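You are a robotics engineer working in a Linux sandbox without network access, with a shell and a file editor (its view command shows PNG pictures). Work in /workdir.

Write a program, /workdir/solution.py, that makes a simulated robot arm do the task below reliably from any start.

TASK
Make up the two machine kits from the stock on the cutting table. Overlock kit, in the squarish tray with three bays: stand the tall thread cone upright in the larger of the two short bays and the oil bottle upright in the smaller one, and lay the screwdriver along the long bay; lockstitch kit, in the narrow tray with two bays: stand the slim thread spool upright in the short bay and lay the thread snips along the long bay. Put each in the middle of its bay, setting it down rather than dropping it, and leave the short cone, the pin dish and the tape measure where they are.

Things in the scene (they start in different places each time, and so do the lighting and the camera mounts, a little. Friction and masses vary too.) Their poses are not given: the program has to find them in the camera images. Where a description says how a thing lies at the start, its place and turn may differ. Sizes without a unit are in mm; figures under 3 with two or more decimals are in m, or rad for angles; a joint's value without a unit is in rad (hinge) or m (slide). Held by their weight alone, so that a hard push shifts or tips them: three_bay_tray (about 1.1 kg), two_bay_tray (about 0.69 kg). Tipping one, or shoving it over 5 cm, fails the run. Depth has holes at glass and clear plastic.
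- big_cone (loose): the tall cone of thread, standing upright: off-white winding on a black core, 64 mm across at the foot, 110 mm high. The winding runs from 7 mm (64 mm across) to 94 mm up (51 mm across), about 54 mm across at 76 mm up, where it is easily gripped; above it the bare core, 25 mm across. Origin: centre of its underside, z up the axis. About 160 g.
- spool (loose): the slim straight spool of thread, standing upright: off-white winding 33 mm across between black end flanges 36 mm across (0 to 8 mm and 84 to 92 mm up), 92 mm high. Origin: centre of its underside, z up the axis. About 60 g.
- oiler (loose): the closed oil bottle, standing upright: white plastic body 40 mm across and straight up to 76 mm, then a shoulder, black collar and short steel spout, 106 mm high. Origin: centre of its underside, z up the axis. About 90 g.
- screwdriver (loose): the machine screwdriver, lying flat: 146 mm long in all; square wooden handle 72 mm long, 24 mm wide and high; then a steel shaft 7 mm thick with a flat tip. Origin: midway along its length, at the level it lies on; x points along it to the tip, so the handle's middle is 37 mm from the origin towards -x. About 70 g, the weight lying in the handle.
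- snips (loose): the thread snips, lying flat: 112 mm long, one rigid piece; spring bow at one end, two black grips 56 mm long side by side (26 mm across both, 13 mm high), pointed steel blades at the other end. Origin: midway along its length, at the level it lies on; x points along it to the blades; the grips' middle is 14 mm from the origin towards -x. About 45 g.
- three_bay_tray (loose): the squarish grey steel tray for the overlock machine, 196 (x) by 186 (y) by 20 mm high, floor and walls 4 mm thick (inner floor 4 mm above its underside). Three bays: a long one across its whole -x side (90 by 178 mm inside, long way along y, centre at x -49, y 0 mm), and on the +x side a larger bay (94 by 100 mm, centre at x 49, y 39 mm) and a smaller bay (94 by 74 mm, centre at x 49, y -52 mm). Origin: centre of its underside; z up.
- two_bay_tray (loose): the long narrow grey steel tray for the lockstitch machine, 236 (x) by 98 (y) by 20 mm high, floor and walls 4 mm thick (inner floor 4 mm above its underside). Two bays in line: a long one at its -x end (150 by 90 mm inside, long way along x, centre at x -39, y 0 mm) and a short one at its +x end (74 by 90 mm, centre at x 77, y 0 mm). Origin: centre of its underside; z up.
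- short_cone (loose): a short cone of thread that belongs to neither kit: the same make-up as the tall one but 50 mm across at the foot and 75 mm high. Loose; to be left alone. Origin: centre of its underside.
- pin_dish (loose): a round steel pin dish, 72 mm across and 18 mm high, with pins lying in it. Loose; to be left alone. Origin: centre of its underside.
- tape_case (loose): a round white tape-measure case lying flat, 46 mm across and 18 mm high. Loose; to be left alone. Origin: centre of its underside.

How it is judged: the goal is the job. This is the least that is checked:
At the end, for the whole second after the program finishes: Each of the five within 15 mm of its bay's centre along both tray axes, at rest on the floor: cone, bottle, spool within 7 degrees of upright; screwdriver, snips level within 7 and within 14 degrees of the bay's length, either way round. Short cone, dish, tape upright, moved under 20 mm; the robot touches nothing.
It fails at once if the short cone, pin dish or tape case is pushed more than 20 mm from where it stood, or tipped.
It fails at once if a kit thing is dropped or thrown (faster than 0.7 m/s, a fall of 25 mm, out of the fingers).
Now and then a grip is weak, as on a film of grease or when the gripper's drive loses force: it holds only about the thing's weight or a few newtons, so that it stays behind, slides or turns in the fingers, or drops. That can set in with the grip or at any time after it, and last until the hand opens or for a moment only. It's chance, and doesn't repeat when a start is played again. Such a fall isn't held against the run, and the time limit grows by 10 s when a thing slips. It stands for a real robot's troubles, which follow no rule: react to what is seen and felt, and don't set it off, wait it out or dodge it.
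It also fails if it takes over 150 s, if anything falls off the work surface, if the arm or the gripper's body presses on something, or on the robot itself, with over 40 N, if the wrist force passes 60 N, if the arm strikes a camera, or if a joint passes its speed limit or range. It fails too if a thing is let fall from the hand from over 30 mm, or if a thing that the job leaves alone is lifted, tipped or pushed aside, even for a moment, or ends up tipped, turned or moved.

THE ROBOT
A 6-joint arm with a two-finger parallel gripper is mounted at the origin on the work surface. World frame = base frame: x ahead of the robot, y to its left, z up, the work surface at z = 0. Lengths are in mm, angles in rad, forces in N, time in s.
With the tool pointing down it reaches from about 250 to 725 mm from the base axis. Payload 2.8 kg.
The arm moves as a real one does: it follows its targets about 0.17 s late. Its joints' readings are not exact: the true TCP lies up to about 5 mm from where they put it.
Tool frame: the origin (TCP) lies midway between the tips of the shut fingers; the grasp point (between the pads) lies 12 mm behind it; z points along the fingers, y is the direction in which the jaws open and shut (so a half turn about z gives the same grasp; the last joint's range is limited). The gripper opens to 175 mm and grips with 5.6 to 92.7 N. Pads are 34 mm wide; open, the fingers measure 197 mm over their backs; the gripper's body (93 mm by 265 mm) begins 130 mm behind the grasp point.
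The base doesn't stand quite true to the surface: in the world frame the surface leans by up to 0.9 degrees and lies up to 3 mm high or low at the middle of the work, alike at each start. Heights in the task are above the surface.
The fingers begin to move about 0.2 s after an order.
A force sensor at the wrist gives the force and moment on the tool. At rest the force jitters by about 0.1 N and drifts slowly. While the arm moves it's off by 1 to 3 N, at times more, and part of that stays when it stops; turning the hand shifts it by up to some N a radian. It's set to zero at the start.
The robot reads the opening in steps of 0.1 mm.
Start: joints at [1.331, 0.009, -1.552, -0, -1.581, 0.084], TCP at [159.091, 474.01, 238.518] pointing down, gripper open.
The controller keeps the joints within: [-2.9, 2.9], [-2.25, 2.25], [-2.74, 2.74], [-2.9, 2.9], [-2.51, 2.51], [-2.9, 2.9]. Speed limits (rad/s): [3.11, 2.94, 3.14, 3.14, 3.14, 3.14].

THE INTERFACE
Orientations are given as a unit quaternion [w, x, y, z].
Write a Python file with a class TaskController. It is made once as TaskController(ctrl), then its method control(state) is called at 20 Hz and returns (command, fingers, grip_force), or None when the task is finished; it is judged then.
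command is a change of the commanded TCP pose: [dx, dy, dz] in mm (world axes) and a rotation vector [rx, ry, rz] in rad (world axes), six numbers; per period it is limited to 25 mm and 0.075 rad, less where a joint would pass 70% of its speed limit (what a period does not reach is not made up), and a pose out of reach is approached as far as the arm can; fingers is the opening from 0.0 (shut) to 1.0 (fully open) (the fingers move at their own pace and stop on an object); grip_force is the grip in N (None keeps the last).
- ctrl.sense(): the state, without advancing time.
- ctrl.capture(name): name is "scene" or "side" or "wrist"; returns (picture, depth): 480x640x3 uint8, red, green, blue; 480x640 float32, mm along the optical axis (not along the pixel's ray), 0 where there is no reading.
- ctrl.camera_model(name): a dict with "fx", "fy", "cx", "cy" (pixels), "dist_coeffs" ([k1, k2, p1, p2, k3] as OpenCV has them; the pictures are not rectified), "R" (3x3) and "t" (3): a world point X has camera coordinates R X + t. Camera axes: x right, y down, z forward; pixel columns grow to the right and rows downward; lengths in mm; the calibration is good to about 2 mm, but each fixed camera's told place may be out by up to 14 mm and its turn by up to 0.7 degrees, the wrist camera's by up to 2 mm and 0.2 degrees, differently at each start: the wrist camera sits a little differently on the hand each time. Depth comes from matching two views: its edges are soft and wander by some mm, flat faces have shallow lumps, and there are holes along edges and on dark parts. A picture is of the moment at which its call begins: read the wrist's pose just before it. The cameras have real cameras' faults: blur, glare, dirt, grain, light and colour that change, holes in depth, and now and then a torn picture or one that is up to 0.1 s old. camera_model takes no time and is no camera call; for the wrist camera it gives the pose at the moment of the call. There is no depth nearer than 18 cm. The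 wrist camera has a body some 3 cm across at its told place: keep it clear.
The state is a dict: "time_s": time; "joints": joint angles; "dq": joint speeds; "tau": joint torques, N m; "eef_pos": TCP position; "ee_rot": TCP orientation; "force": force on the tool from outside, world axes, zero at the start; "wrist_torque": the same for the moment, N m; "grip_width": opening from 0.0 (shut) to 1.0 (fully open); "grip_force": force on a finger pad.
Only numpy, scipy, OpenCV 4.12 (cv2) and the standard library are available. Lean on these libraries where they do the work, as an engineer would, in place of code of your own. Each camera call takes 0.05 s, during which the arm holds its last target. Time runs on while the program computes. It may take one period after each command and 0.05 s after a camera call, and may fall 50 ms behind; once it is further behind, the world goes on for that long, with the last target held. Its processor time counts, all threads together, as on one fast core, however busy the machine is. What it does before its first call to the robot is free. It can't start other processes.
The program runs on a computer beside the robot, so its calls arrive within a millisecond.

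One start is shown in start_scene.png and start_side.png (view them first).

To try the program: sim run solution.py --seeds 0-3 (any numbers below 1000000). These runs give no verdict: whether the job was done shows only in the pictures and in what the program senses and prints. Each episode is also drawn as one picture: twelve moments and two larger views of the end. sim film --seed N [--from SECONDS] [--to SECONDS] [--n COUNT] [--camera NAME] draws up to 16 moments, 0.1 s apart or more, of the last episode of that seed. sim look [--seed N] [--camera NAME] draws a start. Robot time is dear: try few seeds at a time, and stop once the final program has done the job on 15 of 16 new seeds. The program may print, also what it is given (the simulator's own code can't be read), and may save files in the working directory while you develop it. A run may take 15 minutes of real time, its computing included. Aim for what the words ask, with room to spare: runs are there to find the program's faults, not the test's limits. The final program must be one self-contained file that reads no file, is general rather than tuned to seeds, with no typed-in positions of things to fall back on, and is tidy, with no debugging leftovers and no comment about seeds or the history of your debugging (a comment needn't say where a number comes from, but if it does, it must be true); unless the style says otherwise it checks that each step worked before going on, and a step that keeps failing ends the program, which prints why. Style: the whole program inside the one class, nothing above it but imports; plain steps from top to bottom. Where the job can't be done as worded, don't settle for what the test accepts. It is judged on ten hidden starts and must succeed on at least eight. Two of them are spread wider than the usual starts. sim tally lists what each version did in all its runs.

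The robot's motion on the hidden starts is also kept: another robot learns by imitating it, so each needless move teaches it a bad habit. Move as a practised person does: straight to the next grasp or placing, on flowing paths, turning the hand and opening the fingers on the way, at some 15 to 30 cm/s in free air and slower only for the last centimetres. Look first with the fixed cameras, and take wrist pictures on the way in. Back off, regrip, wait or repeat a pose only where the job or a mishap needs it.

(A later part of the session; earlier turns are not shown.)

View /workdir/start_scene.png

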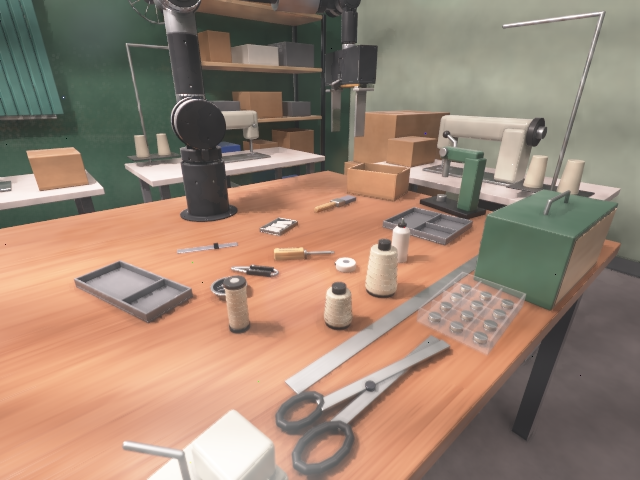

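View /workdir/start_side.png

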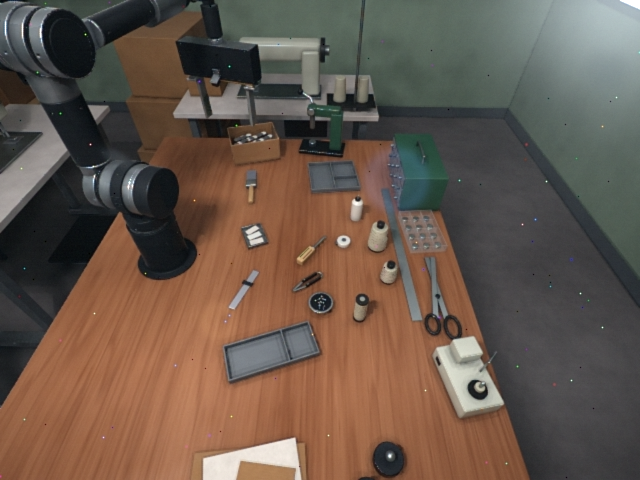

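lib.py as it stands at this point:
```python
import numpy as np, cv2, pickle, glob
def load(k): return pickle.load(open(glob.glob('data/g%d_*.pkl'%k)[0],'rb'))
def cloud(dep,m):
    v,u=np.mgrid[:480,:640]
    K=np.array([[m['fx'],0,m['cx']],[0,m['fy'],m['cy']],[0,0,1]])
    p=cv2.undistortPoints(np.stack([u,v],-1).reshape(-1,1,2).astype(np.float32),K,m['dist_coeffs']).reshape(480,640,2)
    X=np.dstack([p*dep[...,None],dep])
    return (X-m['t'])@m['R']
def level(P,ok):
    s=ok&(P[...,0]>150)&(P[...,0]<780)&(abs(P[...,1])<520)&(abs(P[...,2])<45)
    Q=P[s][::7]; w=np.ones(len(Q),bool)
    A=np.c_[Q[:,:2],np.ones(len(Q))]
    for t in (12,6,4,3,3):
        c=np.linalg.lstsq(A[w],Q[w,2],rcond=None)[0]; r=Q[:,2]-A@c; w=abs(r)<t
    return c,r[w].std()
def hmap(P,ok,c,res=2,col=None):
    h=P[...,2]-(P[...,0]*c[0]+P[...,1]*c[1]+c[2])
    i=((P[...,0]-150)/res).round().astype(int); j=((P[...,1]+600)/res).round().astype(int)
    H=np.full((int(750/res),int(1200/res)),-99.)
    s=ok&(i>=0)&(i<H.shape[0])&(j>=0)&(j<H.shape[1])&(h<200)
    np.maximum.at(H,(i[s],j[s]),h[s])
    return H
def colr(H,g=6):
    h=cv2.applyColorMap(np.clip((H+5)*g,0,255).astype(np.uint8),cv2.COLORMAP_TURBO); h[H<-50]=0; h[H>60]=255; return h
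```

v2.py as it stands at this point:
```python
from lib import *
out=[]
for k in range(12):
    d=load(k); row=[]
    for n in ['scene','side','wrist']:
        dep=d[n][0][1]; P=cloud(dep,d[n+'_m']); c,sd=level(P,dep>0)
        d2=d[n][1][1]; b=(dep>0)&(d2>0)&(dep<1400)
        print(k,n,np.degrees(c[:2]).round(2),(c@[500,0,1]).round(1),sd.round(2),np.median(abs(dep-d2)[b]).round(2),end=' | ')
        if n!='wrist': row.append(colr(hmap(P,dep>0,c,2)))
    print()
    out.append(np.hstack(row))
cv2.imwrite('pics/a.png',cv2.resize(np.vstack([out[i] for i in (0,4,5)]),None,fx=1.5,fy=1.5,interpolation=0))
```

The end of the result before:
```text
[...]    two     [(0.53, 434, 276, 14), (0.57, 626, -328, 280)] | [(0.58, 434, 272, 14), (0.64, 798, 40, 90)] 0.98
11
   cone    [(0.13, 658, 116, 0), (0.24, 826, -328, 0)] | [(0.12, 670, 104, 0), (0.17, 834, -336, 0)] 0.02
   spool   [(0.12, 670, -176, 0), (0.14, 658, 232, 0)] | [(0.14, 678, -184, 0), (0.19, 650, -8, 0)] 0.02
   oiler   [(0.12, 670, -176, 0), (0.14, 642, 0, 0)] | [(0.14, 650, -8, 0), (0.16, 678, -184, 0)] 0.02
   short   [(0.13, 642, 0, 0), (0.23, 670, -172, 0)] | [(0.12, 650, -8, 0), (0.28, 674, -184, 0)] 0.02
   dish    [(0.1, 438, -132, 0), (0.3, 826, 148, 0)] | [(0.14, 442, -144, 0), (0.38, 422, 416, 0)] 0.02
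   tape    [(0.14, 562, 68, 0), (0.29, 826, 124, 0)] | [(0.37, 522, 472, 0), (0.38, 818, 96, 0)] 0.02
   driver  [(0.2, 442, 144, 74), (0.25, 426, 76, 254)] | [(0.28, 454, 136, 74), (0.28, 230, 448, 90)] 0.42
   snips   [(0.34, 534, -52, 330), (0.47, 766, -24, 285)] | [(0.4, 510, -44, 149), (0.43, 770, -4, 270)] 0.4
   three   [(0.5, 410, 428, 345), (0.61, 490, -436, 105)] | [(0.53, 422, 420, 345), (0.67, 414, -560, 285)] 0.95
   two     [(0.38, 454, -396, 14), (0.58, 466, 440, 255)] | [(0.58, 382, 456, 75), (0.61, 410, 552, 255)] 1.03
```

```bash
cd /workdir; cat > solution.py <<'E'
"""Make up the overlock kit and the lockstitch kit from the stock on the cutting table."""
from types import SimpleNamespace

import cv2
import numpy as np
from scipy import fft
from scipy.ndimage import gaussian_filter1d
from scipy.optimize import linear_sum_assignment
from scipy.spatial import ConvexHull
from scipy.spatial.transform import Rotation


class TaskController:
    """Finds things by fitting their shapes to depth pictures, then picks and places each.

    Units are mm, rad, N and s. A hand pose is (x, y, z, yaw, pitch) of the TCP, where pitch
    leans the hand about the jaws' axis. A thing's pose is (R, p), with p[2] measured from the
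    table; its `ground` is the world z of the table under it.
    """

    # Shapes: ("round", z0, z1, r0, r1) or ("bar", end, end, width, z0, z1).
    SHAPES = {
        "cone": [("round", 0, 94, 32.5, 25.5), ("round", 94, 110, 12.5, 12.5)],
        "spool": [("round", 0, 8, 18, 18), ("round", 8, 84, 16.5, 16.5), ("round", 84, 92, 18, 18)],
        "bottle": [("round", 0, 76, 20, 20), ("round", 76, 86, 20, 9.5),
                   ("round", 86, 94, 9.5, 9.5), ("round", 94, 106, 3, 2)],
        "short cone": [("round", 0, 63, 25.5, 20), ("round", 63, 75, 11, 11)],
        "screwdriver": [("bar", (-73, 0), (-1, 0), 24, 0, 24), ("bar", (-1, 0), (73, 0), 7, 8.5, 15.5)],
        "snips": [part for s in (1, -1) for part in (
            ("bar", (-42, 10 * s), (14, 10 * s), 6, 0, 13), ("bar", (14, 10 * s), (56, s), 6, 0, 7),
            ("bar", (-42, 11 * s), (-55, 4 * s), 4, 0, 7))],
        "square tray": [("bar", (x, -93), (x, 93), 4, 0, 20) for x in (-96, -1, 96)]
        + [("bar", (x, y), (98, y), 4, 0, 20) for x, y in ((-98, -91), (0, -13), (-98, 91))],
        "narrow tray": [("bar", (x, -49), (x, 49), 4, 0, 20) for x in (-116, 38, 116)]
        + [("bar", (-118, y), (118, y), 4, 0, 20) for y in (-47, 47)],
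    }
    # Kit: grasp point on the thing, width there, tray, centre of the bay, heading of the bay.
    KIT = {
        "cone": ((0, 0, 72), 56, "square tray", (49, 39), 0),
        "bottle": ((0, 0, 58), 40, "square tray", (49, -52), 0),
        "spool": ((0, 0, 62), 35, "narrow tray", (77, 0), 0),
        "screwdriver": ((-33, 0, 12), 24, "square tray", (-49, 0), np.pi / 2),
        "snips": ((-11, 0, 6), 26, "narrow tray", (-39, 0), 0),
    }
    TRAY_FLOOR = 4.0
    FULL_OPENING = 175.0
    GRIP = 18.0                 # holds the heaviest thing, yet lets it slide if it is pressed down
    TIP_GAP = 3.5               # fingertips stay this far above the floor
    CELL, CORNER, GRID = 3.0, np.array([0.0, -720.0]), (320, 480)     # height maps of the table
    REACH = 780.0               # things are looked for no farther from the base
    SPEED, CREEP, ACCEL = 250.0, 14.0, 600.0
    TURN_RADIUS = 240.0         # a turn of 1 rad takes as long as a move of this length
    ON_TABLE, IN_HAND, ANY_WAY = [0, 1, 5], [0, 2, 4], [0, 1, 2, 3, 4, 5]   # freedoms of a fit
    TRIES = 5

    def __init__(self, ctrl):
        cv2.setNumThreads(1)
        self.ctrl = ctrl
        self.things = {name: self.model(name) for name in self.SHAPES}
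        self.trays = [self.things["square tray"], self.things["narrow tray"]]
        self.kit = [self.things[name] for name in self.KIT]
        self.cells = np.moveaxis(np.indices(self.GRID), 0, -1) * self.CELL + self.CORNER
        self.far_map = np.full(self.GRID, np.nan, np.float32)       # from the side camera
        self.near_map = np.full(self.GRID, np.nan, np.float32)      # from the wrist camera
        self.side_error = np.zeros(2)
        self.plane = np.zeros(3)
        self.rays = {}
        self.held = None
        self.opening = self.FULL_OPENING
        self.steps = self.run()

    def control(self, state):
        self.state = state
        try:
            return next(self.steps, None)
        except RuntimeError as reason:
            print("Stopped:", reason)
            return None

    # ------------------------------------------------------------------ the job

    def run(self):
        self.target = self.hand_pose()
        self.force = self.state["force"]
        self.survey()
        while True:
            thing = self.next_thing()
            if thing is None:
                yield from self.rise_and_look()
                if self.next_thing() is None:
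                    print("Both kits are made up.")
                    return
                continue
            thing.tries += 1
            if thing.tries > self.TRIES:
                raise RuntimeError(f"the {thing.name} is not in its bay after {self.TRIES} tries")
            if thing.p is None:
                yield from self.look_for(thing)
            mishap = yield from self.pick(thing)
            if not mishap:
                mishap = yield from self.place(thing)
            if mishap:
                print(f"{thing.name}: {mishap}")

    def survey(self):
        """Find the trays and the standing things with the fixed cameras."""
        side, scene = self.view("side", 3), self.view("scene")
        self.draw(self.far_map, side.points)
        for tray in self.trays:
            if not self.search(tray):
                raise RuntimeError(f"the {tray.name} is not to be seen")
        standing = [t for t in self.things.values() if t.round]
        scores = self.match([t.stances[0] for t in standing])[0]
        spots = []
        for _ in standing:
            spot = self.cells[np.unravel_index(scores.argmin(), self.GRID)]
            scores[np.linalg.norm(self.cells - spot, axis=2) < 45] = np.inf
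            spots.append(np.r_[spot, 0])
        misfit = np.zeros((len(standing), len(spots)))
        places = {}
        for j, spot in enumerate(spots):
            for view in (scene, side):
                high = view.points[view.points[:, 2] > 35]
                high = high[np.linalg.norm(high[:, :2] - spot[:2], axis=1) < 55]
                for i, thing in enumerate(standing):
                    _, places[i, j] = self.fit(thing, np.eye(3), spot, high, self.ON_TABLE, 25)
                    own = high[np.linalg.norm(high[:, :2] - places[i, j][:2], axis=1) < 36]
                    gaps = np.abs(self.distance(thing, own - places[i, j])[0])
                    misfit[i, j] += (np.minimum(gaps, 8).sum() + 8) / (len(own) + 1)
        for i, j in zip(*linear_sum_assignment(misfit)):
            self.put(standing[i], np.eye(3), places[i, j])
        self.misfit = misfit

    def next_thing(self):
        """The nearest thing not yet in its bay; tall ones first, as they are in the fingers' way."""
        todo = [t for t in self.kit if not self.in_bay(t)]
        todo = [t for t in todo if t.round] or todo
        for thing in todo:
            if thing.p is None and thing.tries == 0:
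                self.search(thing)
        return min(todo, default=None,
                   key=lambda t: 0 if t.p is None else np.linalg.norm(t.p[:2] - self.target[:2]))

    def pick(self, thing):
        """Go to the thing and close on it. Returns what went wrong, or None."""
        if self.upright(thing) or not thing.round:
            leans = [0.0]
        else:
            leans = [0.8, 0.6, 0.4]
        options = [(self.grasp_pose(thing, yaw, lean), thing.width + 2 * gap, lean,
                    (14 - gap) / 10 + 3 * (leans[0] - lean))
                   for yaw in self.yaws(thing) for lean in leans for gap in (14, 10, 7)]
        pose, opening, lean, _ = self.choose(options, thing)
        mishap = yield from self.travel(lambda: self.grasp_pose(thing, pose[3], lean), thing, opening)
        if mishap:
            yield from self.stop()
            return mishap
        self.opening = 0.0
        yield from self.wait_for_fingers()
        if abs(self.width() - thing.width) > 7:
            yield from self.let_go(opening)
            self.put(thing, thing.R, thing.p)
            return "not gripped as expected"
        self.take(thing)
        return None

    def place(self, thing):
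        """Carry the held thing to its bay and set it down. Returns what went wrong, or None."""
        source = self.target.copy()
        for _ in range(3):
            options = [(self.place_pose(thing, yaw), self.width() + 16, 0, 0) for yaw in self.yaws(thing)]
            pose = self.choose(options)[0]
            mishap = yield from self.travel(lambda: self.place_pose(thing, pose[3]) + (0, 0, 2.5, 0, 0),
                                            self.things[thing.tray])
            if mishap == "dropped":
                break
            if mishap == "slipping":
                yield from self.stop()
                yield from self.set_down(max(self.target[2] - source[2], 0) + 2)
                yield from self.release(thing)
                return "slipped on lifting"
            if mishap == "not where it was thought to be":
                raise RuntimeError(f"the {thing.tray} is {mishap}")
            if mishap is None:
                yield from self.set_down(6.5)
            else:
                yield from self.stop()
                self.look()
            if self.lost_grip():
                break
            if self.target[2] < self.place_pose(thing, pose[3])[2] + 6:
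                yield from self.release(thing)
                return None
        else:
            raise RuntimeError(f"the {thing.name} will not go down into its bay")
        yield from self.stop()
        self.held = thing.p = None
        return "dropped"

    def look_for(self, thing):
        """Find a thing that has fallen, or that was not where it was expected."""
        yield from self.rise_and_look()
        for _ in range(3):
            self.near_map[:] = np.nan
            self.draw(self.far_map, self.view("side", 3).points)
            self.look()
            if self.search(thing, fallen=True):
                return
            known = np.mean([t.p for t in self.things.values() if t.p is not None], axis=0)
            above = np.r_[known[:2] * 0.85, 260, self.target[3], 0]
            yield from self.travel(lambda: above, opening=self.FULL_OPENING)
        raise RuntimeError(f"the {thing.name} is not to be seen")

    def rise_and_look(self):
        """Lift the hand clear and see that what was put down has stayed there."""
        above = self.target.copy()
        above[2] = max(above[2], self.table_z(above) + 140)
        yield from self.travel(lambda: above)
        for _ in range(4):
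            if all(t.fixes or t.p is None for t in self.kit):
                break
            yield self.command(above)
            self.look()

    # ------------------------------------------------------------------ grasps and placings

    def upright(self, thing):
        return thing.R[2, 2] > 0.9

    def bay(self, thing):
        """Centre of the floor of the thing's bay, and the heading of the bay's length."""
        tray = self.things[thing.tray]
        centre = tray.p + tray.R @ np.r_[thing.bay, self.TRAY_FLOOR]
        return centre, self.heading(tray.R[:, 0]) + thing.bay_heading

    def in_bay(self, thing):
        if thing.p is None:
            return False
        centre, heading = self.bay(thing)
        askew = 0 if thing.round else self.nearest_half_turn(self.heading(thing.R[:, 0]) - heading, 0)
        return (np.linalg.norm(thing.p - centre) < 10 and abs(askew) < 0.15
                and thing.R[2, 2] > np.cos(0.1))

    def yaws(self, thing):
        """Turns of the hand worth trying; any will do for a round thing that is to stand."""
        any_turn = thing.round and (self.held or self.upright(thing))
        return self.target[3] + (np.radians(np.arange(-180, 181, 15)) if any_turn
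                                 else np.pi * np.arange(-1, 2))

    def grasp_pose(self, thing, yaw, lean):
        """Hand pose for a grasp; over a fallen round thing the hand leans towards its top."""
        point, pitch = thing.grip, 0.0
        if not thing.round:
            yaw = self.nearest_half_turn(self.heading(thing.R[:, 0]), yaw)
        elif lean:
            point = np.array([0, 0, 0.55 * thing.height])
            axis = self.heading(thing.R[:, 2])
            yaw = self.nearest_half_turn(axis, yaw)
            pitch = -lean * np.sign(np.cos(yaw - axis))
        tcp = thing.p + thing.R @ point + 12 * self.rotation(yaw, pitch)[:, 2]
        tcp[2] = max(tcp[2], self.floor(tcp[None])[0] + self.TIP_GAP + 17 * abs(np.sin(pitch)))
        return np.r_[tcp[:2], tcp[2] + thing.ground, yaw, pitch]

    def place_pose(self, thing, yaw):
        """Hand pose that has the held thing level in the middle of its bay."""
        centre, heading = self.bay(thing)
        R, p = self.held.R, self.held.p
        pitch = np.arctan2(R[0, 2], -R[2, 2])
        if not thing.round:
            yaw = self.nearest_half_turn(heading - self.heading(self.rotation(0, pitch) @ R[:, 0]), yaw)
        tcp = centre - self.rotation(yaw, pitch) @ p
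        return np.r_[tcp[:2], tcp[2] + self.things[thing.tray].ground, yaw, pitch]

    def choose(self, options, aim=None):
        """Of options (pose, opening, lean, cost), the reachable one with most room and least turning."""
        obstacles = self.obstacles(without=aim)
        margins = (0, 3, 6, 9, 12)
        grown = [self.grow(obstacles, margin) for margin in margins]
        ranked = []
        for option in options:
            pose, opening = option[:2]
            points = self.hand_points(opening) @ self.rotation(*pose[3:]).T + pose[:3]
            cells, heights = self.cell(points), points[:, 2] - self.table_z(pose)
            blocked = [np.any((g[cells] > 0) & (g[cells] + m > heights)) for g, m in zip(grown, margins)]
            twist = abs(pose[3] - self.heading(pose))
            cost = (option[3] + np.dot(blocked, (20, 4, 2, 1, 0.5))
                    + 0.6 * abs(pose[3] - self.target[3]) + max(twist - 1.8, 0))
            ranked.append((cost, option))
        for _, option in sorted(ranked, key=lambda entry: entry[0]):
            if self.reachable(np.linspace(self.target, option[0], 12)):
                return option
        raise RuntimeError("no way of holding the hand is within reach")

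    def take(self, thing):
        """Note how the thing sits in the fingers, which have centred and squared it."""
        self.erase(thing)
        pose = self.hand_pose()
        tool = self.rotation(*pose[3:])
        R, p = tool.T @ thing.R, tool.T @ (thing.p + (0, 0, thing.ground) - pose[:3])
        grip = (p + R @ thing.grip) * (1, 0, 1)
        axis = R[:, 2 if thing.round else 0]
        R = Rotation.align_vectors(axis * (1, 0, 1), axis)[0].as_matrix() @ R
        self.held = SimpleNamespace(thing=thing, R=R, p=grip - R @ thing.grip, width=self.width(),
                                    source=pose, slipped=False)

    def lost_grip(self):
        return self.width() < 12

    def release(self, thing):
        """Open the fingers on a thing that stands on its own."""
        pose = self.hand_pose()
        tool = self.rotation(*pose[3:])
        R, p = tool @ self.held.R, pose[:3] + tool @ self.held.p
        if R[2, 2] > 0.97:
            R = Rotation.align_vectors((0, 0, 1), R[:, 2])[0].as_matrix() @ R
            self.put(thing, R, np.r_[p[:2], self.floor(p[None])[0]])
        else:
            self.put(thing, R, p - (0, 0, self.table_z(p)), fallen=True)
        self.held = None
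        yield from self.let_go(thing.width + 18)

    # ------------------------------------------------------------------ motion

    def travel(self, aim, subject=None, opening=None):
        """Move on one flowing path to the pose aim(), which wrist pictures refine on the way.

        The hand goes down only once `subject` has been seen. Returns what went wrong, or None.
        """
        goal = aim()
        times, poses, across = self.plan(goal, max(self.width(), opening or 0), subject is not None)
        descent = times[np.argmax(across > 0.995)]
        correction = np.zeros(5)
        clock, last, waited = 0.0, self.state["time_s"], 0.0
        picture_due = 0.25
        while True:
            progress = np.interp(clock, times, across)
            lifting = self.held is not None and progress < 0.01 and self.near_source()
            if clock + waited >= picture_due and clock < times[-1] - 0.1:
                self.look()
                picture_due = clock + waited + (0.12 if lifting else 0.28)
            if self.held and self.lost_grip():
                return "dropped"
            if lifting and self.held.slipped:
                return "slipping"
            if np.linalg.norm(self.state["force"] - self.force) > 10:
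                return "met something"
            if subject and (subject.p is None or waited > 2):
                return "not where it was thought to be"
            error = aim() - goal - correction
            correction += np.clip(0.4 * error, (-4, -4, -4, -0.03, -0.03), (4, 4, 6, 0.03, 0.03))
            unsure = subject and (not subject.fixes or np.abs(error * (1, 1, 0, 80, 80)).max() > 6)
            step = min(self.state["time_s"] - last, 0.1) or 0.05
            last = self.state["time_s"]
            if unsure and clock + step > descent:
                waited += step
            else:
                clock += step
            if opening and progress > min(0.1, across[-1]):
                self.opening = opening
            share = np.full(5, min(1.2 * np.interp(clock, times, across), 1))
            if self.held and correction[2] > 0:
                share[2] = min(clock / 0.6, 1)
            pose = np.array([np.interp(clock, times, column) for column in poses.T]) + share * correction
            yield self.command(pose)
            if clock >= times[-1] and np.abs(self.target - goal - correction - error * 0.6).max() < 0.7:
                return None

    def near_source(self):
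        return np.linalg.norm(self.target[:2] - self.held.source[:2]) < 5

    def plan(self, goal, opening, descend):
        """A timed path: up as far as needed, straight across and down, with its corners rounded.

        Returns the times, the poses and how far across (0 to 1) each pose is.
        """
        start = self.target
        change = goal - start
        length = max(np.hypot(*change[:2]), self.TURN_RADIUS * np.hypot(*change[3:]), 1.0)
        shares = np.linspace(0, 1, int(length / 10) + 2)
        points = self.hand_points(opening)
        if self.held:
            points = np.vstack([points, self.held.thing.outline @ self.held.R.T + self.held.p])
        obstacles = self.grow(self.obstacles(), 21)
        outline = [(0, start[2]), (length, goal[2]), (length / 2, -1e4)]
        for share in shares if descend or length > 1 else []:
            pose = start + share * change
            turned = points @ self.rotation(*pose[3:]).T
            needed = np.max(obstacles[self.cell(turned + pose[:3])] - turned[:, 2])
            outline.append((share * length, needed + self.table_z(pose) + 22))
        if descend:
            outline += [(0, start[2] + (60 if self.held else 0)), (length, goal[2] + 45)]
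        outline = np.array(outline)
        top = outline[ConvexHull(outline).vertices]
        top = top[top[:, 1] > -1e3]
        top = top[np.argsort(top[:, 0])]
        corners = np.vstack([(0, start[2]), top, (length, goal[2])])

        along = np.r_[0, np.cumsum(np.linalg.norm(np.diff(corners, axis=0), axis=1))]
        marks = np.linspace(0, along[-1], int(along[-1] / 2) + 3)
        path = np.column_stack([np.interp(marks, along, column) for column in corners.T])
        padded = np.pad(path, ((40, 40), (0, 0)), "reflect", reflect_type="odd")
        path = gaussian_filter1d(padded, 7, axis=0)[40:-40]

        steps = np.diff(path, axis=0)
        sizes = np.linalg.norm(steps, axis=1) + 1e-6
        bend = np.abs(np.diff(np.unwrap(np.arctan2(steps[:, 1], steps[:, 0])))) / sizes[1:]
        speeds = np.r_[20, np.minimum(self.SPEED, np.sqrt(1.5 * self.ACCEL / (bend + 1e-6))), self.CREEP]
        for i, size in enumerate(sizes):
            speeds[i + 1] = min(speeds[i + 1], np.sqrt(speeds[i] ** 2 + 2 * self.ACCEL * size))
        for i, size in reversed(list(enumerate(sizes))):
            speeds[i] = min(speeds[i], np.sqrt(speeds[i + 1] ** 2 + 1.3 * self.ACCEL * size))
        across = np.clip(path[:, 0] / length, 0, 1)
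        poses = start + across[:, None] * change
        poses[:, 2] = path[:, 1]
        return np.r_[0, np.cumsum(2 * sizes / (speeds[1:] + speeds[:-1]))], poses, across

    def set_down(self, depth):
        """Lower the held thing by at most `depth`, until the wrist feels it land."""
        bottom = self.target[2] - depth
        while self.target[2] > bottom:
            speed = np.clip(2 * (self.target[2] - bottom), self.CREEP, 40)
            yield self.command(self.target - (0, 0, 0.05 * speed, 0, 0))
            if self.state["force"][2] - self.force[2] > 2.5:
                landed = self.target.copy()
                landed[2] = self.state["eef_pos"][2]
                yield self.command(landed)
                return

    def stop(self):
        """Halt where the hand is now, taking off any pressure."""
        pushed = np.linalg.norm(self.state["force"] - self.force) > 8
        pose = self.hand_pose() + (0, 0, 2, 0, 0) if pushed else self.target
        for _ in range(6):
            yield self.command(pose)

    def let_go(self, opening):
        self.opening = opening
        start = self.width()
        for _ in range(30):
            yield self.command(self.target)
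            if self.width() > min(start + 2, opening - 2):
                return
        raise RuntimeError("the fingers do not open")

    def wait_for_fingers(self):
        """Wait until the closing fingers have come to rest."""
        start = self.width()
        for _ in range(30):
            before = self.width()
            yield self.command(self.target)
            if self.width() < start - 2 and abs(self.width() - before) < 0.3:
                return

    def command(self, pose):
        """One period's step of the target towards `pose`, kept within the controller's limits."""
        step = pose - self.target
        twist = step[3] - (self.heading(pose) - self.heading(self.target))
        step = step / max(1, np.linalg.norm(step[:3]) / 24.5, np.hypot(*step[3:]) / 0.072, abs(twist) / 0.1)
        turn = self.rotation(*(self.target + step)[3:]) @ self.rotation(*self.target[3:]).T
        self.target = self.target + step
        self.force = self.force + 0.2 * (self.state["force"] - self.force)
        return (np.r_[step[:3], Rotation.from_matrix(turn).as_rotvec()],
                self.opening / self.FULL_OPENING, self.GRIP)

    # ------------------------------------------------------------------ the robot's geometry

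    def width(self):
        return self.state["grip_width"] * self.FULL_OPENING

    def tool(self):
        return Rotation.from_quat(self.state["ee_rot"], scalar_first=True).as_matrix()

    def hand_pose(self):
        tool = self.tool()
        yaw = np.arctan2(tool[0, 1], -tool[1, 1])
        last = getattr(self, "target", [0, 0, 0, yaw])[3]
        return np.r_[self.state["eef_pos"], self.nearest_half_turn(yaw, last), np.arctan2(tool[2, 0], -tool[2, 2])]

    @staticmethod
    def rotation(yaw, pitch):
        c, s, cp, sp = np.cos(yaw), np.sin(yaw), np.cos(pitch), np.sin(pitch)
        return np.array([[c * cp, s, c * sp], [s * cp, -c, s * sp], [sp, 0, -cp]])

    @staticmethod
    def heading(vector):
        return np.arctan2(vector[1], vector[0])

    @staticmethod
    def nearest_half_turn(angle, near):
        return angle + np.pi * np.round((near - angle) / np.pi)

    @staticmethod
    def hand_points(opening):
        """Points on the fingers, the gripper's body and the wrist, in the tool frame."""
        finger = np.mgrid[-17:17:5j, opening / 2:opening / 2 + 11:2j, -140:0:11j].reshape(3, -1).T
        body = np.mgrid[-47:47:6j, -133:133:14j, -220:-142:2j].reshape(3, -1).T
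        wrist = np.mgrid[-50:95:4j, -50:50:3j, -450:-240:4j].reshape(3, -1).T
        return np.vstack([finger, finger * (1, -1, 1), body, wrist])

    def reachable(self, poses):
        """Whether the arm can pass through these poses, clear of its limits and singularities."""
        shoulder, upper, fore, hand = 289.0, 351.4, 495.3, 406.9
        tools = np.array([self.rotation(*pose[3:]) for pose in poses])
        wrist = poses[:, :3] - hand * tools[:, :, 2] - (0, 0, shoulder)
        span = np.linalg.norm(wrist, axis=1)
        if span.min() < 240 or span.max() > upper + fore - 10:
            return False
        slope = (np.arctan2(np.hypot(*wrist[:, :2].T), wrist[:, 2])
                 + np.arccos((span ** 2 + fore ** 2 - upper ** 2) / (2 * span * fore)))
        forearm = Rotation.from_euler("ZY", np.c_[self.heading(wrist.T), slope]).as_matrix()
        local = forearm.transpose(0, 2, 1) @ tools
        bend = np.arccos(local[:, 2, 2])
        roll = np.unwrap(np.arctan2(local[:, 1, 2], local[:, 0, 2]))
        twist = np.unwrap(np.arctan2(-local[:, 2, 1], local[:, 2, 0]))
        return bool(bend.min() > 0.4 and bend.max() < 2.4 and np.abs(roll).max() < 2.4
                    and np.abs(twist).max() < 2.7)

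    # ------------------------------------------------------------------ seeing

    def view(self, camera, count=1):
        """A depth picture as points, with heights measured from the table that it shows."""
        self.state = self.ctrl.sense()
        lens = self.ctrl.camera_model(camera)
        tool, tcp, width = self.tool(), self.state["eef_pos"], self.width()
        stride, edge = (2, 22) if camera == "wrist" else (1, 45)
        depths = [self.ctrl.capture(camera)[1][::stride, ::stride] for _ in range(count)]
        depth = np.ascontiguousarray(np.sort(depths, axis=0)[count // 2])
        self.state = self.ctrl.sense()
        if camera not in self.rays:
            pixels = np.mgrid[:640:stride, :480:stride].T.astype(np.float32)
            matrix = np.array([[lens["fx"], 0, lens["cx"]], [0, lens["fy"], lens["cy"]], [0, 0, 1]])
            flat = cv2.undistortPoints(pixels.reshape(-1, 1, 2), matrix, lens["dist_coeffs"])
            self.rays[camera] = np.dstack([flat.reshape(pixels.shape), np.ones_like(depth)])
        nearest = cv2.erode(np.where(depth > 0, depth, np.float32(1e4)), None)
        good = (depth > 0) & (cv2.dilate(depth, None) - nearest < edge)
        points = (self.rays[camera][good] * depth[good, None] - lens["t"]) @ lens["R"]
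        if camera == "side":
            points[:, :2] += self.side_error
        in_tool = (points - tcp) @ tool
        x, y, z = np.abs(in_tool[:, 0]), np.abs(in_tool[:, 1]), in_tool[:, 2]
        keep = ~((x < 32) & (y > width / 2 - 3) & (y < width / 2 + 24) & (z < 8))
        keep &= (points[:, 2] < 225) | (camera == "wrist")
        points, in_tool = points[keep], in_tool[keep]

        table = points[::11]
        table = table[(np.abs(table[:, 2] - self.table_z(table.T)) < 35)
                      & (table[:, 0] > 0) & (np.hypot(*table[:, :2].T) < self.REACH)]
        terms, level = np.c_[table[:, :2], np.ones(len(table))], table[:, 2] - self.floor(table)
        plane = self.plane.copy()
        if len(table) > 300:
            plane[2] += np.median(level - terms @ plane)
            for tolerance in (10, 5, 3, 2, 2):
                flat = np.abs(level - terms @ plane) < tolerance
                plane = np.linalg.lstsq(terms[flat], level[flat], rcond=None)[0]
        points[:, 2] -= points[:, :2] @ plane[:2] + plane[2]
        return SimpleNamespace(points=points, in_tool=in_tool, plane=plane, lens=lens, stride=stride,
                               depth=depth, nearest=nearest, tool=tool, tcp=tcp)

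    def look(self):
        """Take a wrist picture and bring the map, the things and the grip up to date."""
        view = self.view("wrist")
        self.plane = view.plane
        x, y, z = np.abs(view.in_tool[:, 0]), np.abs(view.in_tool[:, 1]), view.in_tool[:, 2]
        hand = (x < 35) & (y < 115) & (z < 10)
        if self.held:
            load = self.held.thing.outline @ self.held.R.T + self.held.p
            hand |= (x < np.abs(load[:, 0]).max() + 20) & (y < 45) & (z < load[:, 2].max() + 25)
            self.watch_grip(view)
        self.draw(self.near_map, view.points[~hand])
        raised = view.points[view.points[:, 2] > 5]
        for thing in self.things.values():
            if thing.p is not None and not (self.held and self.held.thing is thing):
                self.track(thing, view, raised)

    def track(self, thing, view, raised):
        """Refit a resting thing; its pose is the middle one of its last few fits."""
        if self.agreement(thing, thing.R, thing.p, view)[0] < 0.4:
            return
        lowest = 30 if thing.round and self.upright(thing) else max(thing.base + 5, 9 * (thing in self.trays))
        points = raised[raised[:, 2] > lowest]
        starts = [(thing.R, thing.p)]
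        if len(thing.fixes) < 2 and not (thing.round and self.upright(thing)):
            half_turn = np.diag([-1.0, -1.0, 1.0])
            pivot = thing.p + thing.R @ thing.centre
            starts.append((half_turn @ thing.R, pivot + half_turn @ (thing.p - pivot)))
        best = None
        for bias, (R, p) in zip((0.04, 0), starts):
            R, p = self.fit(thing, R, p, points, self.ANY_WAY if thing.fallen else self.ON_TABLE,
                            10 if thing.fixes else 25)
            seen, quality = self.agreement(thing, R, p, view)
            if seen > 0.5 and (best is None or quality + bias > best[0] + best[1]):
                best = quality, bias, R, p
        self.last_track = thing.name, best
        if best is None:
            return
        quality, bias, R, p = best
        if quality < 0.75:
            thing.misses += 1
            if thing.misses >= 4 and thing in self.kit:
                thing.p = None
            return
        if not any(t.fixes for t in self.things.values()) and not self.side_error.any():
            self.side_error = (p - thing.p)[:2]
            for other in self.things.values():
                if other.p is not None:
                    other.p = other.p + np.r_[self.side_error, 0]
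            self.far_map = np.roll(self.far_map, np.round(self.side_error / self.CELL).astype(int), (0, 1))
        thing.misses = 0
        thing.fixes = (thing.fixes if bias else [])[-4:] + [(R, p, self.table_z(p))]
        places = np.array([fix[1] for fix in thing.fixes])
        spread = np.linalg.norm(places[:, None] - places, axis=2).sum(1) - 0.01 * np.arange(len(places))
        thing.R, thing.p, _ = thing.fixes[spread.argmin()]
        thing.ground = np.median([fix[2] for fix in thing.fixes])

    def watch_grip(self, view):
        """See whether the held thing has slid or turned in the fingers."""
        held, thing = self.held, self.held.thing
        points = view.in_tool[(view.points[:, 2] > 9) & (np.abs(view.in_tool[:, 1]) < 35)]
        for drop, turn in ((0, 0), (20, 0), (0, 0.5), (0, -0.5), (0, 1.1), (0, -1.1)):
            swing = Rotation.from_euler("y", turn).as_matrix()
            R, p = self.fit(thing, swing @ held.R, swing @ (held.p + (0, 0, 12)) + (0, 0, drop - 12),
                            points, self.IN_HAND, 15)
            world = view.tcp + view.tool @ p
            seen, quality = self.agreement(thing, view.tool @ R, world - (0, 0, self.table_z(world)), view)
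            moved = np.linalg.norm(p + R @ thing.grip - held.p - held.R @ thing.grip)
            turned = Rotation.from_matrix(R @ held.R.T).magnitude()
            self.last_grip = seen, quality, moved, turned
            if seen > 0.3 and quality > 0.8:
                if moved > (2 if held.slipped else 5) or turned > 0.09:
                    held.R, held.p, held.slipped = R, p, True
                return

    def agreement(self, thing, R, p, view):
        """The share of the thing's upper side that is in view, and how much of that the depth bears out."""
        points = thing.skin[thing.normals @ R[2] > 0.6] @ R.T + p
        points[:, 2] += points[:, :2] @ view.plane[:2] + view.plane[2]
        x, y, z = (points @ view.lens["R"].T + view.lens["t"]).T
        u = np.round((view.lens["fx"] * x / z + view.lens["cx"]) / view.stride).astype(int)
        v = np.round((view.lens["fy"] * y / z + view.lens["cy"]) / view.stride).astype(int)
        inside = (u >= 0) & (u < view.depth.shape[1]) & (v >= 0) & (v < view.depth.shape[0])
        depth, nearest, z = view.depth[v[inside], u[inside]], view.nearest[v[inside], u[inside]], z[inside]
        seen = depth > z - 25
        hits = seen & (nearest < z + 4.5) & (depth > z - 6)
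        return seen.sum() / max(len(points), 1), hits.sum() / max(seen.sum(), 1)

    def fit(self, thing, R, p, points, freedoms, reach):
        """Move the thing's shape onto the points within `reach` of it (robust Gauss-Newton)."""
        points = points[np.abs(points - p - R @ thing.centre).max(axis=1) < thing.radius + reach]
        points = points[::len(points) // 1500 + 1]
        points = points[self.distance(thing, (points - p) @ R)[0] < reach]
        points = points[::len(points) // 500 + 1]
        for scale in np.geomspace(reach, 3, 9):
            gaps, normals = self.distance(thing, (points - p) @ R)
            normals, centre = normals @ R.T, p + R @ thing.centre
            slopes = np.c_[normals, np.cross(points - centre, normals) / 40][:, freedoms]
            weighted = slopes.T / (1 + (gaps / scale) ** 2) ** 2
            step = np.zeros(6)
            step[freedoms] = np.linalg.solve(weighted @ slopes + np.eye(len(freedoms)), weighted @ gaps)
            turn = cv2.Rodrigues(step[3:] / 40)[0]
            R, p = turn @ R, centre + step[:3] + turn @ (p - centre)
        return R, p

    def search(self, thing, fallen=False):
        """Look for a thing in the height map. Returns whether it was found."""
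        stances = thing.stances if fallen or not thing.round else thing.stances[:1]
        scores, which = self.match(stances)
        best = np.unravel_index(scores.argmin(), self.GRID)
        self.last_score = scores[best]
        if scores[best] > 0.7:
            return False
        stance = stances[which[best]]
        p = np.r_[self.cells[best], self.floor(self.cells[best][None])[0]] + stance.offset
        self.put(thing, stance.R, p, fallen)
        return True

    def match(self, stances):
        """For each cell the least misfit of the stances (0 perfect, 1 bare table), and which it is."""
        heights = self.heights()
        known = np.isfinite(heights) & (self.grow(self.outlines(), 6) == 0)
        floor = self.floor(self.cells.reshape(-1, 2)).reshape(self.GRID)
        top = max(stance.heights.max() for stance in stances) + 15
        heights = np.where(known, np.clip(heights - floor, 0, top), 0).astype(np.float32)
        spectra = [fft.rfft2(a) for a in (known.astype(np.float32), heights, heights ** 2)]
        best, which = np.full(self.GRID, 9.0, np.float32), np.zeros(self.GRID, int)
        for index, stance in enumerate(stances):
            shape = stance.heights
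            kernels = [fft.rfft2(a[::-1, ::-1], self.GRID) for a in (shape ** 2, shape, stance.window)]
            expected = fft.irfft2(spectra[0] * kernels[0]) + 0.06 * np.sum(shape ** 2)
            misfit = 1 + fft.irfft2(spectra[2] * kernels[2] - 2 * spectra[1] * kernels[1]) / expected
            misfit = np.roll(misfit, -(len(shape) // 2), (0, 1))
            which[misfit < best] = index
            best = np.minimum(best, misfit)
        best[np.linalg.norm(self.cells, axis=2) > self.REACH] = 9
        return best, which

    def put(self, thing, R, p, fallen=False):
        """Take a thing to be at this pose until the wrist camera has seen it."""
        thing.R, thing.p, thing.fallen, thing.fixes, thing.misses = R, p, fallen, [], 0
        thing.base = 0 if thing in self.trays else self.floor(p[None])[0]
        thing.ground = self.table_z(p)

    # ------------------------------------------------------------------ maps of the table

    def table_z(self, point):
        return self.plane[0] * point[0] + self.plane[1] * point[1] + self.plane[2]

    def floor(self, points):
        """Height of what a thing would rest on at these places: the table or a tray's floor."""
        inside = np.zeros(len(points), bool)
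        for tray in self.trays:
            if tray.p is not None:
                local = np.abs((points[:, :2] - tray.p[:2]) @ tray.R[:2, :2])
                inside |= (local[:, 0] < tray.extent[0]) & (local[:, 1] < tray.extent[1])
        return self.TRAY_FLOOR * inside

    def cell(self, points):
        index = np.round((points[:, :2] - self.CORNER) / self.CELL).astype(int)
        return np.clip(index[:, 0], 0, self.GRID[0] - 1), np.clip(index[:, 1], 0, self.GRID[1] - 1)

    def raster(self, points):
        highest = np.full(self.GRID, -np.inf, np.float32)
        np.maximum.at(highest.ravel(), np.ravel_multi_index(self.cell(points), self.GRID),
                      points[:, 2].astype(np.float32))
        return highest

    def draw(self, height_map, points):
        highest = self.raster(points)
        np.copyto(height_map, highest, where=highest > -10)

    def grow(self, height_map, margin):
        size = 2 * int(margin / self.CELL) + 1
        return cv2.dilate(height_map, cv2.getStructuringElement(cv2.MORPH_ELLIPSE, (size, size)))

    def outlines(self, things=None):
        """Height map of the resting things' shapes, or of just these things."""
        if things is None:
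            things = [t for t in self.things.values()
                      if t.p is not None and not (self.held and self.held.thing is t)]
        points = np.vstack([np.zeros((0, 3))] + [t.skin @ t.R.T + t.p for t in things])
        return np.clip(self.raster(points), 0, 255).astype(np.uint8)

    def heights(self):
        return np.where(np.isnan(self.near_map), self.far_map, self.near_map)

    def obstacles(self, without=None):
        """Height map of all that stands on the table; known things are drawn from their shapes."""
        seen = np.clip(np.nan_to_num(self.heights()), 0, 255).astype(np.uint8)
        seen[(seen < 10) | (self.grow(self.outlines(), 9) > 0)] = 0
        others = [t for t in self.things.values() if t.p is not None and t is not without
                  and not (self.held and self.held.thing is t)]
        return np.maximum(seen, self.outlines(others))

    def erase(self, thing):
        gone = self.grow(self.outlines([thing]), 15) > 0
        self.far_map[gone] = self.near_map[gone] = 0

    # ------------------------------------------------------------------ shapes

    def model(self, name):
        """A thing's distance field, surface points and search templates."""
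        parts = self.SHAPES[name]
        thing = SimpleNamespace(name=name, round=parts[0][0] == "round", p=None, fixes=[], tries=0)
        if name in self.KIT:
            grip, thing.width, thing.tray, thing.bay, thing.bay_heading = self.KIT[name]
            thing.grip = np.array(grip, float)
        half = 64 if thing.round else 150
        thing.origin = np.array([-half, -half, -30.0])
        grid = np.mgrid[-half:half + 1:2.0, -half:half + 1:2.0, -30:(140 if thing.round else 56):2.0]
        field = np.min([self.part_distance(part, *grid) for part in parts], axis=0)
        thing.field = np.stack([field, *np.gradient(field, 2.0)], axis=-1)
        slope = np.linalg.norm(thing.field[..., 1:], axis=-1)
        shell = (field > -0.9) & (field < 1.2) & (slope > 0.4)
        thing.normals = thing.field[shell][:, 1:] / slope[shell, None]
        thing.skin = grid[:, shell].T - field[shell, None] * thing.normals
        thing.outline = thing.skin[::17]
        thing.extent, thing.height = thing.skin[:, :2].max(axis=0), thing.skin[:, 2].max()
        thing.centre = np.zeros(3) if "tray" in name else thing.skin.mean(axis=0)
        thing.radius = np.linalg.norm(thing.skin - thing.centre, axis=1).max()
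        headings = np.radians(np.arange(0, 360, 10 if "tray" in name else 15))
        turns = [Rotation.from_euler("ZY", (h, np.pi / 2 * thing.round)).as_matrix() for h in headings]
        thing.stances = [self.stance(thing, R) for R in [np.eye(3)] * thing.round + turns]
        return thing

    @staticmethod
    def part_distance(part, x, y, z):
        kind, a, b, *sizes = part
        if kind == "round":
            beyond = [np.hypot(x, y) - np.interp(z, (a, b), sizes), np.maximum(a - z, z - b)]
        else:
            length = np.hypot(b[0] - a[0], b[1] - a[1])
            c, s = (b[0] - a[0]) / length, (b[1] - a[1]) / length
            x, y = x - (a[0] + b[0]) / 2, y - (a[1] + b[1]) / 2
            beyond = [abs(c * x + s * y) - length / 2, abs(c * y - s * x) - sizes[0] / 2,
                      np.maximum(sizes[1] - z, z - sizes[2])]
        return np.linalg.norm(np.maximum(beyond, 0), axis=0) + np.minimum(np.max(beyond, axis=0), 0)

    def stance(self, thing, R):
        """How the thing, turned by R and resting on the table, looks from above."""
        points = thing.skin @ R.T
        offset = -np.r_[(R @ thing.centre)[:2], points[:, 2].min()]
        points = points + offset
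        half = int(thing.radius / self.CELL) + 6
        heights = np.zeros((2 * half + 1, 2 * half + 1), np.float32)
        index = np.round(points[:, :2] / self.CELL).astype(int) + half
        np.maximum.at(heights, tuple(index.T), points[:, 2].astype(np.float32))
        window = self.grow((heights > 0).astype(np.float32), 12)
        return SimpleNamespace(R=R, offset=offset, heights=cv2.GaussianBlur(heights, (0, 0), 0.9), window=window)

    @staticmethod
    def distance(thing, points):
        """Signed distance of points (in the thing's frame) from its surface, and the way outward."""
        exact = (points - thing.origin) / 2
        index = np.clip(np.round(exact).astype(int), 0, np.array(thing.field.shape[:3]) - 1)
        values = thing.field[index[:, 0], index[:, 1], index[:, 2]]
        return values[:, 0] + 2 * np.sum(values[:, 1:] * (exact - index), axis=1), values[:, 1:]
E
cat > off.py <<'E'
from lib import *
import time, sys, copy
from solution import TaskController as T
np.set_printoptions(precision=2,suppress=True,linewidth=200)
class Fake:
    def __init__(s,d): s.d=d; s.k=0
    def sense(s): return s.d['state']
    def camera_model(s,n): return s.d[n+'_m']
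    def capture(s,n): s.k+=1; return s.d[n][s.k%len(s.d[n])]
if __name__=='__main__':
  t=time.time(); c0=T(None); print('init',time.time()-t)
  out=[]
  for k in range(12):
    c=T(Fake(load(k))); c.state=c.ctrl.sense()
    t=time.process_time(); c.survey(); dt=time.process_time()-t
    from scipy.optimize import linear_sum_assignment as L
    import itertools
    costs=sorted(sum(c.misfit[i,p[i]] for i in range(4)) for p in itertools.permutations(range(4)))
    sc=[]
    for n in('screwdriver','snips'): c.search(c.things[n]); sc.append(c.last_score)
    print(k,round(dt,2),'margin',round(costs[1]-costs[0],2),c.misfit[L(c.misfit)],np.array(sc))
    im=c.ctrl.d['side'][0][0][...,::-1].copy(); im=cv2.resize((255*(im/255)**.6).astype(np.uint8),None,fx=1.6,fy=1.6); m=c.ctrl.d['side_m']
    for n,th in c.things.items():
        if th.p is None: continue
        X=(th.skin[::15]@th.R.T+th.p)@m['R'].T+m['t']; uv=(X[:,:2]/X[:,2:]*m['fx']+[m['cx'],m['cy']])*1.6
        if not th.round:
            for u in uv[::2]: im[int(u[1]),int(u[0])]=(0,255,0)
        cv2.putText(im,n[:3],tuple(uv.mean(0).astype(int).tolist()),0,.5,(255,0,0),2)
    out.append(im[208:672,304:768])
  cv2.imwrite('pics/a.png',np.vstack([np.hstack(out[i:i+4]) for i in (0,4,8)]))
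E
OPENBLAS_NUM_THREADS=1 python3 off.py
```

View /workdir/pics/a.png

```text
init 0.8504743576049805
0 0.31 margin 3.56 [2.18 2.3  2.74 2.25] [0.26 0.34]
1 0.31 margin 3.03 [1.91 3.15 2.77 1.95] [0.16 0.32]
Traceback (most recent call last):
  File "/workdir/off.py", line 27, in <module>
    for u in uv[::2]: im[int(u[1]),int(u[0])]=(0,255,0)
                      ~~^^^^^^^^^^^^^^^^^^^^^
IndexError: index 772 is out of bounds for axis 0 with size 768
```

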